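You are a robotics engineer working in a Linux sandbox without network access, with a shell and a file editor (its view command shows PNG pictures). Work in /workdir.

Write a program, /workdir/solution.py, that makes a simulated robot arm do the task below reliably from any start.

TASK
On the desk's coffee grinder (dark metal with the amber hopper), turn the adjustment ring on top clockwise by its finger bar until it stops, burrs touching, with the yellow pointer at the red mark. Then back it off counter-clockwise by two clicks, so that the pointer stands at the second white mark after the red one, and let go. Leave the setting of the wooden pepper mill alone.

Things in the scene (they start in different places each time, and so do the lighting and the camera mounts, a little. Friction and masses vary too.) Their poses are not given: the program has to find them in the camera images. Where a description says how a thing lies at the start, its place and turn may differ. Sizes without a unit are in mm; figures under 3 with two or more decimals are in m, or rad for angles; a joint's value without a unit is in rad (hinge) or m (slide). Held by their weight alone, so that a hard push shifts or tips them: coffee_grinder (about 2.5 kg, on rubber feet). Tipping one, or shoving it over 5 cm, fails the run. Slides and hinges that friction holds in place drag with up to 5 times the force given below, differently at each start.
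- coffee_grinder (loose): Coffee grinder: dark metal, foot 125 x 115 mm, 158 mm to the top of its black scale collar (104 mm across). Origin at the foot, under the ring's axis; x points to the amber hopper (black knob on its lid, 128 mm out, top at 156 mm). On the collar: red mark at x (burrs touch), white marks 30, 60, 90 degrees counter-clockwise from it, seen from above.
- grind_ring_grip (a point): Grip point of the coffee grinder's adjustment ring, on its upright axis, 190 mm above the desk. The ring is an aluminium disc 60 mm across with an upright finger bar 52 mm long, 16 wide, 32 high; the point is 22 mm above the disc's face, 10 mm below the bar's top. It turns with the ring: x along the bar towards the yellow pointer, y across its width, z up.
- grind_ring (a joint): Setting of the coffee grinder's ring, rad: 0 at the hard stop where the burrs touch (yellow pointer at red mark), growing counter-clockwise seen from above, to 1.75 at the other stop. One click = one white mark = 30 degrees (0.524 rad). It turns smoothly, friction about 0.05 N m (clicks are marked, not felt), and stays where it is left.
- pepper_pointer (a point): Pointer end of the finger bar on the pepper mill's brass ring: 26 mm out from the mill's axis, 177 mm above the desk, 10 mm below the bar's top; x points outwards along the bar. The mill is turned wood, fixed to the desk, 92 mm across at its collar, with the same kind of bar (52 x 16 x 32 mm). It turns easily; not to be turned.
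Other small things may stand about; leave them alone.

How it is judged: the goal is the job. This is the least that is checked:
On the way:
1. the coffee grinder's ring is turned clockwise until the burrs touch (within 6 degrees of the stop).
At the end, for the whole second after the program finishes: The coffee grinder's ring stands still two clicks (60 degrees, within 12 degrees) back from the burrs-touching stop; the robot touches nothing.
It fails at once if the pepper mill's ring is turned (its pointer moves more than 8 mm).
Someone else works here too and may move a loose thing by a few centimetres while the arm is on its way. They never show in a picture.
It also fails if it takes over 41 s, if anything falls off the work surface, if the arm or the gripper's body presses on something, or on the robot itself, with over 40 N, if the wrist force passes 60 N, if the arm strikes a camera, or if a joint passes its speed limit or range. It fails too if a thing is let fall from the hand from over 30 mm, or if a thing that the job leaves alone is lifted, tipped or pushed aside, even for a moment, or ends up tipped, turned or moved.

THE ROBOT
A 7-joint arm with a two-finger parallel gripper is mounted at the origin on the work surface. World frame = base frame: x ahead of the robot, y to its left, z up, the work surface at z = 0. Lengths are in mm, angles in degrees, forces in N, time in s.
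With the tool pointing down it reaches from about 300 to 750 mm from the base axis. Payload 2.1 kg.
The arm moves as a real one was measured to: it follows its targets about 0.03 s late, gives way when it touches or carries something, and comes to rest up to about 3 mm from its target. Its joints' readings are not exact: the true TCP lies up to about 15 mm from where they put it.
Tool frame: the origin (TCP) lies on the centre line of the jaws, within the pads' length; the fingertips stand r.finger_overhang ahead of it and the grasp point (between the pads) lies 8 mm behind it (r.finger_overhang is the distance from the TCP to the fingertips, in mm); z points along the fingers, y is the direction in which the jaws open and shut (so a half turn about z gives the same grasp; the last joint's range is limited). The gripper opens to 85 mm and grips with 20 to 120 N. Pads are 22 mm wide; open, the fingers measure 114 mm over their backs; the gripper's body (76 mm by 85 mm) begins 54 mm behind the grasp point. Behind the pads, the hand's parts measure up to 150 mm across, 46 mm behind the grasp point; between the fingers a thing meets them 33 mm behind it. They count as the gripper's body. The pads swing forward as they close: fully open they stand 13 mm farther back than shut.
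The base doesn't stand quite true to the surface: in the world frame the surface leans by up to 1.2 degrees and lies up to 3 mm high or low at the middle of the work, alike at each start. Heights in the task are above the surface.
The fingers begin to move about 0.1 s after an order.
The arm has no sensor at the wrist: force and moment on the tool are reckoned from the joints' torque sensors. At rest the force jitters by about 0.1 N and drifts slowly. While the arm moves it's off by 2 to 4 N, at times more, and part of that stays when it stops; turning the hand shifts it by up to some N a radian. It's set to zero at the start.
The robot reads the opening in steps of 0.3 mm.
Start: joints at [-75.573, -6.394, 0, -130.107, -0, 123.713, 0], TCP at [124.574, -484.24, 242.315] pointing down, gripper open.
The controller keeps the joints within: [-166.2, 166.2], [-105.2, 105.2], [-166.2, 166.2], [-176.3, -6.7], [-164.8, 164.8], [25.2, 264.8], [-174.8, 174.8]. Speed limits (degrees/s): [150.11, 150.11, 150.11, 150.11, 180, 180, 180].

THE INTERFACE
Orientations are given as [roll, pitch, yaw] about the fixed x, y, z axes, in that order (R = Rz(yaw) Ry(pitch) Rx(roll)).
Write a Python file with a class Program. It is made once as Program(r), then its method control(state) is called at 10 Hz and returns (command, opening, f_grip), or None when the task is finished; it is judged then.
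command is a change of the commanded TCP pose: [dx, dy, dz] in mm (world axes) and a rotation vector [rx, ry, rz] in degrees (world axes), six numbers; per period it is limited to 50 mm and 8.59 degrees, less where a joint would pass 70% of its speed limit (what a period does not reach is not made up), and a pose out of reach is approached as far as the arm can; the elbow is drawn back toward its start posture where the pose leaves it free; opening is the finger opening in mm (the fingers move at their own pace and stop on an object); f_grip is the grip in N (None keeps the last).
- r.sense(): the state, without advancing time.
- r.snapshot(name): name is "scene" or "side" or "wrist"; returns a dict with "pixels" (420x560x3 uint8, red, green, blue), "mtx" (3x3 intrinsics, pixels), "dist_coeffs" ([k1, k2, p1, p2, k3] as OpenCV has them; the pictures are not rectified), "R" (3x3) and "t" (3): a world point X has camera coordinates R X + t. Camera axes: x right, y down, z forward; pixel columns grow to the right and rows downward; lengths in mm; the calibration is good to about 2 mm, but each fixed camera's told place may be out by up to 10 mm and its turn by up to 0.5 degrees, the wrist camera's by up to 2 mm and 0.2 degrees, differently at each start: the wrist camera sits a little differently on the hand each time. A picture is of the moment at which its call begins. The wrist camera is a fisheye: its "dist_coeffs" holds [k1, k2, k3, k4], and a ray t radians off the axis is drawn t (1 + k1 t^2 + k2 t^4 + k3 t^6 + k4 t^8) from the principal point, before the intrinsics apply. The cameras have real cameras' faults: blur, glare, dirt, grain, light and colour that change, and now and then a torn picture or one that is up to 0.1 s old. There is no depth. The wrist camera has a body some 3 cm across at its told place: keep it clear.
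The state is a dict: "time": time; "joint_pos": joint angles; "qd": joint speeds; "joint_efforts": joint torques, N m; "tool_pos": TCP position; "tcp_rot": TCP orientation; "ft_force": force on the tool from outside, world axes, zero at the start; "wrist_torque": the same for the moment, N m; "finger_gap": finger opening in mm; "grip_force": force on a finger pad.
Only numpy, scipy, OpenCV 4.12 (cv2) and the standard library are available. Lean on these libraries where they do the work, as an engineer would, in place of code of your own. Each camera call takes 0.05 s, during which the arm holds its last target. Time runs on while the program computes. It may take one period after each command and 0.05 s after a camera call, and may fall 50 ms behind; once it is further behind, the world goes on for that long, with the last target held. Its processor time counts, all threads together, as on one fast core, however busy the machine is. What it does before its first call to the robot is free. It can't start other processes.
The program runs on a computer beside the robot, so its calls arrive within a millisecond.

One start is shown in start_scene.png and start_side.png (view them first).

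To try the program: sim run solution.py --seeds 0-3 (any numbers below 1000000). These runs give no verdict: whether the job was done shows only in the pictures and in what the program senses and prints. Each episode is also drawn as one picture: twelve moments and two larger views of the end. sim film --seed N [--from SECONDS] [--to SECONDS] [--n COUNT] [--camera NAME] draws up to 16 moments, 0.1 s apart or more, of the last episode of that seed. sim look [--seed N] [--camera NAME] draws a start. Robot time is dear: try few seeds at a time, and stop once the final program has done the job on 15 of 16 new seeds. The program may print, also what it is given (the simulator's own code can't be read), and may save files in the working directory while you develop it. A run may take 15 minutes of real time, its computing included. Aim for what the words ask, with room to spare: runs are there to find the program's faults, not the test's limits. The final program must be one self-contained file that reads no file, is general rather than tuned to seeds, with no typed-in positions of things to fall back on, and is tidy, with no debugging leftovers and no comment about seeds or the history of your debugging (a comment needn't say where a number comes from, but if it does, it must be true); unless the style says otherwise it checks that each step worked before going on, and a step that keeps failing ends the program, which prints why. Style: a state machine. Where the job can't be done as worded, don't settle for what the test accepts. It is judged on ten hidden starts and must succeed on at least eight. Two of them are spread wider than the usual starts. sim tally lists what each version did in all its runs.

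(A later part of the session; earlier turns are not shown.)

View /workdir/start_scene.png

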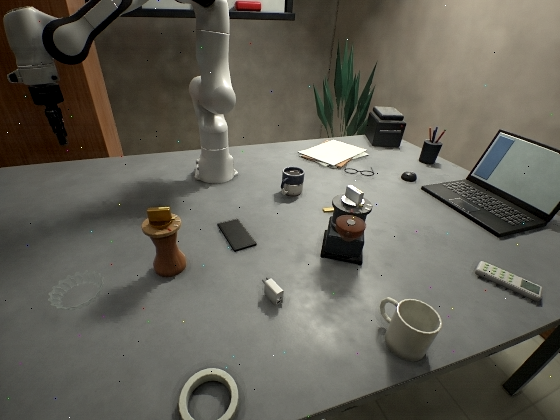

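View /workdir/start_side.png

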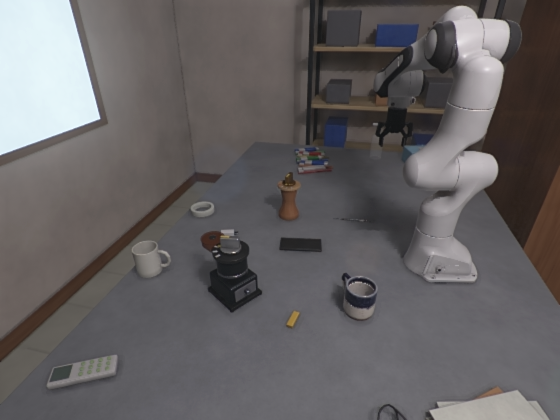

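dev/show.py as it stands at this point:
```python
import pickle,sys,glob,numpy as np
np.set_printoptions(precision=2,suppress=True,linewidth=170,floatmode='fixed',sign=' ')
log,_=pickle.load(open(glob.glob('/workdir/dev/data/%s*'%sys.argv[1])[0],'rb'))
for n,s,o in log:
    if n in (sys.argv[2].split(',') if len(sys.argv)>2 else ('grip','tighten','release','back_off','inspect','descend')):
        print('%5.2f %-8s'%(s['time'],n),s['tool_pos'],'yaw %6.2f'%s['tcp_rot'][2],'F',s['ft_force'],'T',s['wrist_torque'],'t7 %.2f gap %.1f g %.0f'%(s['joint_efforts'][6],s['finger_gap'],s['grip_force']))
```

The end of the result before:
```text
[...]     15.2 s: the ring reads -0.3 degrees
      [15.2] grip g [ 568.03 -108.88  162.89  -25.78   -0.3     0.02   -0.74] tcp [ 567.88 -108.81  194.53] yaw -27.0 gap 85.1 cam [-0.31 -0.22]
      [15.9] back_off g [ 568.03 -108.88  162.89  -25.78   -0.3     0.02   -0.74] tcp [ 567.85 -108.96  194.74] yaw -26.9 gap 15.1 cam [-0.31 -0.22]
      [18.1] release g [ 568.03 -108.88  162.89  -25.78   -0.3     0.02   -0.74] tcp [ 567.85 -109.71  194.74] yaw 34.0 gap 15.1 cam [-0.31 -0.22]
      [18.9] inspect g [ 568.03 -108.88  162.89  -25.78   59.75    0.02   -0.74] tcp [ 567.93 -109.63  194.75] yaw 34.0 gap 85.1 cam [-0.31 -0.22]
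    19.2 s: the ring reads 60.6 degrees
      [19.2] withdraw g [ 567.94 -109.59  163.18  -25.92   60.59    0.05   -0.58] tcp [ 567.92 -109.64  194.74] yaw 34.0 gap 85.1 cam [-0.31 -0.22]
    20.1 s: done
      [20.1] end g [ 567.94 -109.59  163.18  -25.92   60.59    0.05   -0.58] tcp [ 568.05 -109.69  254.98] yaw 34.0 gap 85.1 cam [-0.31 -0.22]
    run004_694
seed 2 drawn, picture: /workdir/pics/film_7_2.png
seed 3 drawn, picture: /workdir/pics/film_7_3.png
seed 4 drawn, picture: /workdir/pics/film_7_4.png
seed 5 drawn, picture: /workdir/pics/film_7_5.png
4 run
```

```bash
cd /workdir; python3 dev/show.py run004 grip,tighten,release,back_off | cut -c1-150; python3 dev/show.py run002 tighten,release | tail -32| head -22; python3 dev/over.py run001 run002 run003 run004
```

View /workdir/pics/a.png

```text
 8.05 grip     [ 567.54 -110.32  194.40] yaw  57.93 F [ 0.03 -5.03  0.54] T [-1.54  0.17  1.06] t7 0.90 gap 85.1 g 0
 8.15 grip     [ 567.63 -110.18  194.41] yaw  57.93 F [-0.10 -4.47  0.99] T [-1.35  0.31  0.91] t7 0.80 gap 85.1 g 0
 8.25 grip     [ 567.88 -109.70  194.49] yaw  57.95 F [-0.15 -4.81  0.72] T [-1.49  0.24  1.01] t7 0.95 gap 85.1 g 0
 8.35 grip     [ 568.10 -109.44  194.65] yaw  57.96 F [ 0.26 -5.11  0.82] T [-1.59  0.18  1.08] t7 1.03 gap 85.1 g 0
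 8.45 grip     [ 568.06 -109.66  194.65] yaw  57.93 F [ 0.60 -4.85  0.42] T [-1.48 -0.04  1.01] t7 0.91 gap 85.1 g 0
 8.55 grip     [ 568.04 -109.75  194.63] yaw  57.91 F [ 1.09 -4.66  0.56] T [-1.42 -0.13  0.97] t7 0.85 gap 85.1 g 0
 8.65 grip     [ 568.07 -109.61  194.62] yaw  57.91 F [ 1.29 -4.79  0.70] T [-1.49 -0.16  1.02] t7 0.90 gap 85.1 g 0
 8.75 grip     [ 568.08 -109.58  194.62] yaw  57.90 F [ 0.94 -4.88  0.77] T [-1.50 -0.04  1.02] t7 0.88 gap 72.8 g 0
 8.85 grip     [ 568.06 -109.65  194.61] yaw  57.90 F [ 0.65 -5.20  1.16] T [-1.59  0.12  1.07] t7 0.93 gap 58.5 g 0
 8.95 grip     [ 568.06 -109.65  194.60] yaw  57.90 F [ 0.63 -5.23  0.86] T [-1.61  0.05  1.10] t7 0.96 gap 43.4 g 0
 9.05 grip     [ 568.06 -109.62  194.59] yaw  57.90 F [ 0.62 -5.11  0.97] T [-1.57  0.10  1.06] t7 0.94 gap 27.7 g 0
 9.15 grip     [ 568.20 -109.65  194.87] yaw  57.92 F [ 0.24 -4.94 -4.51] T [-1.67  0.22  1.13] t7 1.02 gap 15.1 g 51
 9.25 tighten  [ 568.11 -109.63  194.78] yaw  57.93 F [ 0.58 -5.32  1.91] T [-1.78  0.10  1.19] t7 1.09 gap 15.1 g 52
 9.35 tighten  [ 568.10 -109.65  194.77] yaw  57.85 F [ 0.71 -5.44  2.24] T [-1.85  0.15  1.28] t7 1.45 gap 15.1 g 52
 9.45 tighten  [ 568.09 -109.67  194.76] yaw  57.04 F [ 0.16 -4.94  1.14] T [-1.68 -0.01  1.20] t7 1.31 gap 15.1 g 52
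 9.55 tighten  [ 568.10 -109.65  194.76] yaw  55.66 F [-0.78 -5.17  0.84] T [-1.77  0.17  1.26] t7 1.34 gap 15.1 g 52
 9.65 tighten  [ 568.10 -109.64  194.76] yaw  53.70 F [ 0.38 -3.33  1.70] T [-1.17 -0.00  0.86] t7 0.92 gap 15.1 g 52
 9.75 tighten  [ 568.10 -109.63  194.77] yaw  51.20 F [-0.43 -4.61  1.31] T [-1.55  0.15  1.14] t7 1.18 gap 15.1 g 52
 9.85 tighten  [ 568.10 -109.61  194.77] yaw  48.20 F [-1.81 -4.52  2.05] T [-1.48  0.71  1.17] t7 1.19 gap 15.1 g 52
 9.95 tighten  [ 568.11 -109.59  194.78] yaw  44.76 F [-0.82 -4.22  0.04] T [-1.45 -0.01  1.07] t7 1.07 gap 15.1 g 52
10.05 tighten  [ 568.11 -109.57  194.79] yaw  40.92 F [-1.64 -3.58  1.28] T [-1.18  0.48  0.97] t7 0.94 gap 15.1 g 52
10.15 tighten  [ 568.08 -109.53  194.79] yaw  36.74 F [-1.01 -4.66  0.22] T [-1.56  0.10  1.12] t7 1.11 gap 15.1 g 52
10.25 tighten  [ 568.07 -109.49  194.79] yaw  32.29 F [-3.01 -4.06  0.20] T [-1.34  0.71  1.13] t7 1.11 gap 15.1 g 52
10.35 tighten  [ 568.05 -109.45  194.79] yaw  27.64 F [-2.47 -3.22  1.50] T [-0.95  0.79  0.92] t7 0.88 gap 15.1 g 52
10.45 tighten  [ 568.04 -109.40  194.79] yaw  22.87 F [-2.86 -1.60  0.94] T [-0.46  0.82  0.67] t7 0.65 gap 15.1 g 52
10.55 tighten  [ 568.03 -109.35  194.79] yaw  18.04 F [-1.60 -4.28  0.89] T [-1.24  0.39  0.96] t7 0.95 gap 15.1 g 52
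10.65 tighten  [ 568.02 -109.30  194.80] yaw  13.24 F [-2.07 -3.33  1.39] T [-0.84  0.62  0.83] t7 0.78 gap 15.1 g 52
10.75 tighten  [ 568.02 -109.25  194.80] yaw   8.55 F [-2.96 -3.11  1.52] T [-0.69  0.90  0.90] t7 0.88 gap 15.1 g 52
10.85 tighten  [ 568.02 -109.20  194.80] yaw   4.02 F [-2.42 -3.06  2.46] T [-0.46  0.84  0.80] t7 0.81 gap 15.1 g 52
10.95 tighten  [ 568.03 -109.15  194.80] yaw  -0.26 F [-0.93 -2.45  0.33] T [-0.57  0.10  0.44] t7 0.45 gap 15.1 g 52
11.05 tighten  [ 568.03 -109.10  194.80] yaw  -4.22 F [-0.59 -2.67  1.42] T [-0.39  0.12  0.39] t7 0.40 gap 15.1 g 52
11.15 tighten  [ 568.04 -109.06  194.80] yaw  -7.81 F [-1.39 -2.43 -0.19] T [-0.54  0.17  0.48] t7 0.50 gap 15.1 g 52
11.25 tighten  [ 568.05 -109.02  194.80] yaw -10.97 F [-0.44 -3.03  1.43] T [-0.40 -0.01  0.32] t7 0.37 gap 15.1 g 52
11.35 release  [ 568.07 -109.00  194.80] yaw -13.64 F [-0.37 -1.70 -1.72] T [-0.59 -0.28  0.17] t7 0.24 gap 15.1 g 52
11.45 release  [ 568.08 -108.94  194.80] yaw -14.24 F [-1.87 -1.93  0.10] T [-0.27  0.28  0.38] t7 0.31 gap 15.1 g 52
11.55 release  [ 567.96 -108.98  194.58] yaw -14.24 F [-0.64 -1.98  0.49] T [-0.49  0.27  0.30] t7 0.29 gap 28.3 g 0
11.65 release  [ 568.09 -109.01  194.65] yaw -14.24 F [-0.93 -1.52  0.30] T [-0.38  0.36  0.31] t7 0.32 gap 43.4 g 0
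11.75 release  [ 568.09 -109.01  194.65] yaw -14.24 F [-1.41 -1.59  0.29] T [-0.42  0.46  0.39] t7 0.38 gap 58.0 g 0
11.85 release  [ 568.09 -109.01  194.65] yaw -14.24 F [-1.61 -1.58  0.14] T [-0.43  0.52  0.43] t7 0.44 gap 72.2 g 0
11.95 release  [ 568.10 -108.96  194.65] yaw -14.23 F [-1.49 -1.48 -0.08] T [-0.45  0.47  0.40] t7 0.41 gap 84.6 g 0
12.05 release  [ 568.12 -108.85  194.65] yaw -14.23 F [-1.20 -1.52  0.17] T [-0.43  0.41  0.35] t7 0.37 gap 85.1 g 0
12.45 grip     [ 568.11 -108.86  194.63] yaw -14.21 F [-1.12 -1.92 -0.30] T [-0.61  0.37  0.36] t7 0.45 gap 85.1 g 0
12.55 grip     [ 568.11 -108.88  194.63] yaw -14.21 F [-1.52 -1.91 -0.17] T [-0.57  0.48  0.44] t7 0.53 gap 85.1 g 0
12.65 grip     [ 568.11 -108.90  194.63] yaw -14.20 F [-1.56 -2.21  0.41] T [-0.58  0.53  0.48] t7 0.56 gap 72.8 g 0
12.75 grip     [ 568.11 -108.89  194.62] yaw -14.19 F [-1.83 -2.15  0.23] T [-0.57  0.60  0.52] t7 0.59 gap 58.5 g 0
12.85 grip     [ 568.10 -108.89  194.62] yaw -14.19 F [-1.93 -2.10  0.53] T [-0.52  0.67  0.54] t7 0.66 gap 43.4 g 0
12.95 grip     [ 568.10 -108.90  194.62] yaw -14.18 F [-1.72 -2.11  0.47] T [-0.54  0.58  0.49] t7 0.62 gap 27.7 g 0
13.05 grip     [ 568.13 -109.17  194.91] yaw -14.17 F [-1.73 -1.85 -6.33] T [-0.41  0.53  0.52] t7 0.62 gap 15.1 g 51
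13.15 tighten  [ 568.07 -109.11  194.82] yaw -14.16 F [-2.00 -2.90 -0.20] T [-0.82  0.58  0.59] t7 0.72 gap 15.1 g 52
13.25 tighten  [ 568.06 -109.13  194.82] yaw -16.11 F [-0.46 -3.27 -0.01] T [-0.87  0.13  0.37] t7 0.38 gap 15.1 g 52
13.35 tighten  [ 568.06 -109.12  194.82] yaw -18.52 F [-0.57 -3.17  0.37] T [-0.74  0.19  0.39] t7 0.46 gap 15.1 g 52
13.45 tighten  [ 568.06 -109.11  194.82] yaw -19.77 F [-1.35 -2.99 -1.01] T [-0.94  0.34  0.52] t7 0.66 gap 15.1 g 52
13.55 tighten  [ 568.07 -109.11  194.82] yaw -20.77 F [-1.16 -1.89 -0.99] T [-0.61  0.28  0.41] t7 0.52 gap 15.1 g 52
13.65 tighten  [ 568.06 -109.11  194.82] yaw -21.77 F [-0.34 -1.93  0.33] T [-0.34  0.11  0.26] t7 0.35 gap 15.1 g 52
13.75 tighten  [ 568.07 -109.10  194.82] yaw -22.77 F [ 0.11 -2.90 -0.24] T [-0.74 -0.07  0.22] t7 0.33 gap 15.1 g 52
13.85 tighten  [ 568.07 -109.10  194.82] yaw -23.77 F [ 0.81 -2.56 -0.14] T [-0.60 -0.28  0.05] t7 0.15 gap 15.1 g 52
13.95 tighten  [ 568.07 -109.09  194.82] yaw -24.77 F [-0.96 -2.02  1.41] T [-0.09  0.33  0.39] t7 0.51 gap 15.1 g 52
14.05 tighten  [ 568.07 -109.07  194.82] yaw -25.60 F [-0.34 -3.05  1.44] T [-0.43  0.14  0.61] t7 0.73 gap 15.1 g 52
14.15 release  [ 568.07 -109.06  194.82] yaw -26.41 F [-0.53 -2.17  0.54] T [-0.32  0.13  0.75] t7 0.89 gap 15.1 g 52
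14.25 release  [ 568.07 -109.06  194.82] yaw -26.70 F [-0.51 -1.89  0.43] T [-0.26  0.13  0.72] t7 0.77 gap 15.1 g 52
14.35 release  [ 567.79 -109.00  194.51] yaw -27.03 F [-0.50 -2.25 -0.83] T [-0.87  0.17  0.20] t7 0.27 gap 28.3 g 0
14.45 release  [ 567.84 -109.01  194.54] yaw -27.03 F [-0.74 -2.23 -0.88] T [-0.85  0.22  0.23] t7 0.30 gap 43.4 g 0
14.55 release  [ 567.85 -108.98  194.54] yaw -27.03 F [-0.94 -2.28 -0.79] T [-0.85  0.26  0.25] t7 0.35 gap 58.0 g 0
14.65 release  [ 567.87 -108.85  194.54] yaw -27.01 F [-0.72 -1.81 -1.11] T [-0.75  0.22  0.22] t7 0.33 gap 72.2 g 0
14.75 release  [ 567.89 -108.75  194.54] yaw -27.00 F [-1.08 -2.48 -0.61] T [-0.87  0.31  0.30] t7 0.43 gap 84.6 g 0
14.85 release  [ 567.88 -108.79  194.54] yaw -26.99 F [-1.34 -2.22 -0.05] T [-0.66  0.43  0.35] t7 0.49 gap 85.1 g 0
15.25 grip     [ 567.88 -108.81  194.53] yaw -26.99 F [-2.09 -2.25  0.27] T [-0.59  0.65  0.49] t7 0.64 gap 85.1 g 0
15.35 grip     [ 567.88 -108.82  194.53] yaw -26.99 F [-1.86 -2.20  0.04] T [-0.64  0.58  0.45] t7 0.59 gap 85.1 g 0
15.45 grip     [ 567.88 -108.82  194.54] yaw -26.99 F [-1.85 -2.13  0.02] T [-0.61  0.60  0.45] t7 0.58 gap 72.8 g 0
15.55 grip     [ 567.88 -108.81  194.53] yaw -26.99 F [-1.87 -2.13  0.04] T [-0.61  0.60  0.46] t7 0.62 gap 58.5 g 0
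15.65 grip     [ 567.88 -108.81  194.53] yaw -26.99 F [-1.83 -2.09  0.07] T [-0.59  0.60  0.45] t7 0.59 gap 43.4 g 0
15.75 grip     [ 567.88 -108.82  194.53] yaw -26.99 F [-2.05 -2.21  0.11] T [-0.63  0.63  0.48] t7 0.61 gap 27.7 g 0
15.85 grip     [ 567.91 -109.04  194.83] yaw -26.94 F [-1.79 -0.71 -6.33] T [-0.03  0.49  0.71] t7 0.64 gap 15.1 g 50
15.95 back_off [ 567.85 -108.96  194.74] yaw -26.90 F [-2.81 -1.65  0.71] T [-0.21  0.83  0.86] t7 0.82 gap 15.1 g 51
16.05 back_off [ 567.85 -108.95  194.73] yaw -26.69 F [-2.59 -2.18 -0.06] T [-0.47  0.76  0.73] t7 0.63 gap 15.1 g 51
16.15 back_off [ 567.85 -108.96  194.73] yaw -25.90 F [-1.86 -3.90 -0.14] T [-1.00  0.52  0.39] t7 0.26 gap 15.1 g 51
16.25 back_off [ 567.84 -108.97  194.73] yaw -24.18 F [ 0.08 -4.07 -1.30] T [-1.33 -0.13 -0.01] t7 -0.09 gap 15.1 g 51
16.35 back_off [ 567.84 -109.00  194.72] yaw -21.79 F [-0.35 -4.29 -0.53] T [-1.28  0.04  0.11] t7 0.07 gap 15.1 g 51
16.45 back_off [ 567.83 -109.03  194.72] yaw -18.78 F [ 0.11 -3.67  1.60] T [-0.71  0.02  0.00] t7 -0.01 gap 15.1 g 51
16.55 back_off [ 567.82 -109.07  194.72] yaw -15.22 F [-0.29 -2.44 -0.03] T [-0.69  0.04  0.01] t7 0.02 gap 15.1 g 51
16.65 back_off [ 567.81 -109.12  194.72] yaw -11.21 F [-2.53 -1.77  1.53] T [-0.21  0.86  0.41] t7 0.43 gap 15.1 g 51
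16.75 back_off [ 567.80 -109.17  194.72] yaw  -6.84 F [-2.44 -6.08  2.45] T [-1.36  0.96  0.82] t7 0.86 gap 15.1 g 51
16.85 back_off [ 567.79 -109.23  194.72] yaw  -2.21 F [-1.20 -2.79  0.73] T [-0.65  0.50  0.31] t7 0.34 gap 15.1 g 51
16.95 back_off [ 567.78 -109.29  194.73] yaw   2.55 F [-0.90 -4.02 -1.06] T [-1.28  0.24  0.46] t7 0.49 gap 15.1 g 51
17.05 back_off [ 567.77 -109.36  194.74] yaw   7.33 F [-1.67 -5.14 -2.72] T [-1.85  0.33  0.81] t7 0.84 gap 15.1 g 50
17.15 back_off [ 567.76 -109.42  194.75] yaw  12.02 F [ 0.33 -4.77 -1.71] T [-1.52 -0.03  0.54] t7 0.54 gap 15.1 g 50
17.25 back_off [ 567.77 -109.47  194.75] yaw  16.49 F [ 0.59 -3.46 -2.60] T [-1.27 -0.25  0.34] t7 0.34 gap 15.1 g 50
17.35 back_off [ 567.78 -109.53  194.75] yaw  20.64 F [ 0.02 -4.06 -1.86] T [-1.38  0.05  0.54] t7 0.54 gap 15.1 g 50
17.45 back_off [ 567.80 -109.58  194.75] yaw  24.36 F [ 0.41 -5.81 -3.32] T [-2.12 -0.35  0.83] t7 0.79 gap 15.1 g 50
17.55 back_off [ 567.81 -109.62  194.75] yaw  27.56 F [-0.55 -6.35 -2.26] T [-2.22  0.10  1.06] t7 1.02 gap 15.1 g 50
17.65 back_off [ 567.82 -109.66  194.74] yaw  30.18 F [ 0.20 -5.19 -2.57] T [-1.90 -0.16  0.79] t7 0.72 gap 15.1 g 50
17.75 back_off [ 567.83 -109.68  194.74] yaw  32.13 F [ 0.53 -5.33 -2.64] T [-1.97 -0.26  0.81] t7 0.72 gap 15.1 g 50
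17.85 back_off [ 567.84 -109.70  194.74] yaw  33.37 F [ 0.32 -5.28 -4.20] T [-2.10 -0.54  0.84] t7 0.73 gap 15.1 g 50
17.95 back_off [ 567.84 -109.71  194.74] yaw  33.88 F [ 1.20 -4.72 -2.83] T [-1.81 -0.52  0.67] t7 0.55 gap 15.1 g 50
18.05 back_off [ 567.85 -109.71  194.74] yaw  33.97 F [ 1.69 -4.86 -3.37] T [-1.92 -0.78  0.68] t7 0.55 gap 15.1 g 50
18.15 release  [ 567.85 -109.71  194.74] yaw  33.97 F [ 1.59 -5.03 -3.41] T [-1.95 -0.77  0.70] t7 0.58 gap 15.1 g 50
18.25 release  [ 567.85 -109.71  194.74] yaw  33.97 F [ 1.63 -5.01 -3.45] T [-1.95 -0.77  0.70] t7 0.58 gap 15.1 g 50
18.35 release  [ 567.87 -109.61  194.71] yaw  34.02 F [ 0.41 -3.25  0.30] T [-0.97  0.02  0.62] t7 0.49 gap 28.3 g 0
18.45 release  [ 567.95 -109.54  194.77] yaw  34.03 F [ 0.10 -3.34 -0.13] T [-1.04 -0.01  0.64] t7 0.54 gap 43.4 g 0
18.55 release  [ 567.95 -109.56  194.77] yaw  34.03 F [ 0.02 -3.45  0.17] T [-1.04  0.08  0.67] t7 0.57 gap 58.2 g 0
18.65 release  [ 567.94 -109.62  194.76] yaw  34.03 F [-0.28 -3.47  0.32] T [-1.03  0.20  0.68] t7 0.56 gap 72.2 g 0
18.75 release  [ 567.93 -109.64  194.76] yaw  34.03 F [-0.17 -3.49  0.24] T [-1.05  0.16  0.69] t7 0.54 gap 84.6 g 0
18.85 release  [ 567.93 -109.63  194.75] yaw  34.02 F [-0.14 -3.70  0.29] T [-1.11  0.16  0.74] t7 0.61 gap 85.1 g 0
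10.88 tighten  [ 595.76  301.14  199.59] yaw   4.61 F [ 5.41  1.57  1.09] T [ 0.55 -0.61  0.32] t7 0.32 gap 15.1 g 52
10.97 tighten  [ 595.75  301.21  199.62] yaw  -0.12 F [ 5.58  0.57  0.17] T [ 0.49 -0.68  0.36] t7 0.35 gap 15.1 g 52
11.07 tighten  [ 595.75  301.28  199.62] yaw  -4.63 F [ 4.71 -0.14 -0.58] T [ 0.45 -0.58  0.34] t7 0.34 gap 15.1 g 52
11.18 tighten  [ 595.75  301.34  199.63] yaw  -8.78 F [ 4.99 -0.05  0.27] T [ 0.50 -0.58  0.32] t7 0.34 gap 15.1 g 52
11.28 tighten  [ 595.75  301.39  199.63] yaw -12.42 F [ 3.78  0.18 -0.60] T [ 0.59 -0.46  0.26] t7 0.30 gap 15.1 g 52
11.38 tighten  [ 595.75  301.43  199.64] yaw -15.43 F [ 3.48  1.08  0.69] T [ 0.73 -0.36  0.18] t7 0.24 gap 15.1 g 52
11.47 tighten  [ 595.75  301.47  199.64] yaw -17.70 F [ 4.75 -0.34 -0.32] T [ 0.56 -0.61  0.28] t7 0.37 gap 15.1 g 52
11.57 tighten  [ 595.75  301.49  199.64] yaw -19.15 F [ 4.32 -0.62 -1.82] T [ 0.57 -0.64  0.28] t7 0.40 gap 15.1 g 52
11.68 tighten  [ 595.76  301.51  199.64] yaw -19.75 F [ 5.28 -0.17 -1.54] T [ 0.65 -0.76  0.26] t7 0.43 gap 15.1 g 52
11.78 tighten  [ 595.76  301.51  199.64] yaw -20.66 F [ 5.13  0.01 -0.98] T [ 0.68 -0.71  0.25] t7 0.34 gap 15.1 g 52
11.88 tighten  [ 595.77  301.52  199.64] yaw -21.66 F [ 4.38 -1.14 -0.73] T [ 0.53 -0.59  0.30] t7 0.43 gap 15.1 g 52
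11.97 tighten  [ 595.78  301.52  199.64] yaw -22.66 F [ 3.86  0.45 -1.00] T [ 0.79 -0.51  0.20] t7 0.33 gap 15.1 g 52
12.07 tighten  [ 595.79  301.53  199.64] yaw -23.66 F [ 4.97 -0.42 -0.87] T [ 0.66 -0.69  0.27] t7 0.40 gap 15.1 g 52
12.18 tighten  [ 595.80  301.54  199.64] yaw -24.66 F [ 4.34  0.91 -1.57] T [ 0.89 -0.64  0.17] t7 0.32 gap 15.1 g 52
12.28 tighten  [ 595.80  301.54  199.64] yaw -25.66 F [ 4.31 -0.45 -1.05] T [ 0.68 -0.61  0.25] t7 0.37 gap 15.1 g 52
12.38 tighten  [ 595.81  301.55  199.64] yaw -26.66 F [ 3.73  0.96  0.98] T [ 0.90 -0.38  0.25] t7 0.32 gap 15.1 g 52
12.47 release  [ 595.80  301.57  199.64] yaw -27.39 F [ 4.13 -0.16 -0.67] T [ 0.70 -0.56  0.59] t7 0.79 gap 15.1 g 52
12.57 release  [ 595.80  301.58  199.64] yaw -27.68 F [ 4.27  0.17 -0.66] T [ 0.76 -0.57  0.53] t7 0.62 gap 15.1 g 52
12.68 release  [ 595.56  301.33  199.25] yaw -28.01 F [ 4.33  0.63  1.69] T [ 0.11 -0.55  0.00] t7 0.11 gap 28.3 g 0
12.78 release  [ 595.59  301.32  199.38] yaw -27.98 F [ 4.18 -0.38  1.80] T [-0.02 -0.51  0.06] t7 0.20 gap 43.4 g 0
12.88 release  [ 595.50  301.49  199.36] yaw -27.97 F [ 3.72  0.03  0.80] T [ 0.05 -0.50  0.02] t7 0.18 gap 58.2 g 0
12.97 release  [ 595.44  301.58  199.34] yaw -27.97 F [ 3.60 -0.22  1.27] T [ 0.01 -0.45  0.04] t7 0.17 gap 72.2 g 0
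run001 3.10 survey (array([ 409.78, -168.46,  159.51,   -2.72,   34.73,    0.08,   -1.13]), array([0.85, 1.  , 1.  , 1.  , 1.  ]))
run001 4.72 approach (array([ 408.53, -165.89,  162.48,   -2.19,   34.72,    0.33,   -0.71]), array([0.79, 0.9 , 1.  , 1.  , 1.  ]))
run001 6.53 calibrate (array([ 409.69, -165.08,  162.18,   -2.63,   34.71,   -0.27,   -0.85]), array([0.79, 0.88, 1.  , 1.  , 1.  ]))
run001 8.22 inspect (array([ 409.33, -164.37,  163.08,   -2.59,   34.65,   -0.5 ,   -0.41]), array([0.85, 0.81, 1.  , 0.88, 1.  ]))
run001 12.32 inspect (array([ 409.  , -164.74,  162.97,   -2.69,   -0.13,   -0.22,   -0.85]), array([0.9 , 0.94, 1.  , 0.86, 1.  ]))
run001 16.73 inspect (array([ 409.43, -163.92,  163.36,   -2.76,   59.68,   -0.41,   -0.61]), array([0.69, 1.  , 0.83, 0.88, 1.  ]))
run002 3.10 survey (array([596.55, 294.46, 165.04, -25.01,  56.14,  -0.14,  -0.96]), array([0.69, 1.  , 0.92, 1.  , 0.9 ]))
run002 4.97 approach (array([597.08, 299.9 , 166.06, -25.64,  57.8 ,   1.16,  -1.28]), array([0.88, 0.89, 0.83, 1.  , 1.  ]))
run002 6.78 calibrate (array([598.11, 300.35, 166.08, -26.03,  57.75,   0.57,  -1.27]), array([0.71, 0.94, 0.83, 1.  , 1.  ]))
run002 8.47 inspect (array([597.13, 300.81, 167.3 , -26.05,  58.08,   0.59,  -0.79]), array([0.71, 0.88, 0.83, 1.  , 1.  ]))
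run002 13.28 inspect (array([596.43, 300.77, 167.25, -26.5 ,  -0.79,   0.57,  -1.  ]), array([0.88, 0.88, 1.  , 0.86, 1.  ]))
run002 17.27 inspect (array([597.14, 300.96, 167.33, -26.77,  60.14,   0.58,  -0.82]), array([0.87, 0.88, 0.83, 0.88, 1.  ]))
run003 3.10 survey (array([499.56, 216.69, 164.45, -39.62,  62.53,  -0.1 ,  -1.02]), array([0.61, 1.  , 1.  , 1.  , 1.  ]))
run003 5.12 approach (array([497.39, 223.58, 165.88, -41.05,  64.22,   0.04,  -1.47]), array([0.8 , 1.  , 1.  , 0.97, 1.  ]))
run003 6.92 calibrate (array([499.31, 222.3 , 165.82, -40.65,  64.23,   0.73,  -1.11]), array([0.62, 0.94, 0.83, 0.92, 1.  ]))
run003 8.62 inspect (array([498.63, 222.72, 166.53, -40.68,  64.18,   0.73,  -0.89]), array([0.73, 0.81, 0.83, 0.92, 1.  ]))
run003 14.12 inspect (array([497.86, 220.83, 166.6 , -40.71,  -0.47,   0.66,  -1.09]), array([0.81, 0.94, 1.  , 0.89, 1.  ]))
run003 18.52 inspect (array([498.6 , 222.66, 166.71, -40.83,  59.86,   0.67,  -0.74]), array([0.73, 0.81, 0.83, 0.96, 1.  ]))
run004 3.10 survey (array([ 569.03, -111.76,  162.11,  -25.31,   82.14,    0.17,   -0.41]), array([0.75, 1.  , 1.  , 1.  , 1.  ]))
run004 4.25 approach (array([ 568.08, -110.35,  162.01,  -24.56,   82.58,    0.65,   -0.55]), array([0.88, 0.78, 1.  , 1.  , 1.  ]))
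run004 6.05 calibrate (array([ 568.43, -110.94,  162.43,  -25.  ,   82.84,   -0.18,   -0.68]), array([0.75, 1.  , 0.83, 0.9 , 1.  ]))
run004 7.75 inspect (array([ 568.17, -110.2 ,  163.15,  -24.98,   82.88,   -0.42,   -0.52]), array([0.87, 1.  , 0.83, 1.  , 1.  ]))
run004 12.15 inspect (array([ 567.61, -109.08,  163.08,  -24.98,   10.79,    0.13,   -0.56]), array([0.9 , 0.94, 1.  , 0.89, 1.  ]))
run004 14.95 inspect (array([ 567.67, -108.93,  162.87,  -25.78,   -0.32,   -0.  ,   -0.77]), array([0.87, 0.82, 1.  , 0.89, 1.  ]))
run004 18.95 inspect (array([ 567.82, -109.96,  163.17,  -25.91,   60.63,    0.07,   -0.59]), array([0.83, 1.  , 0.83, 0.88, 1.  ]))
```

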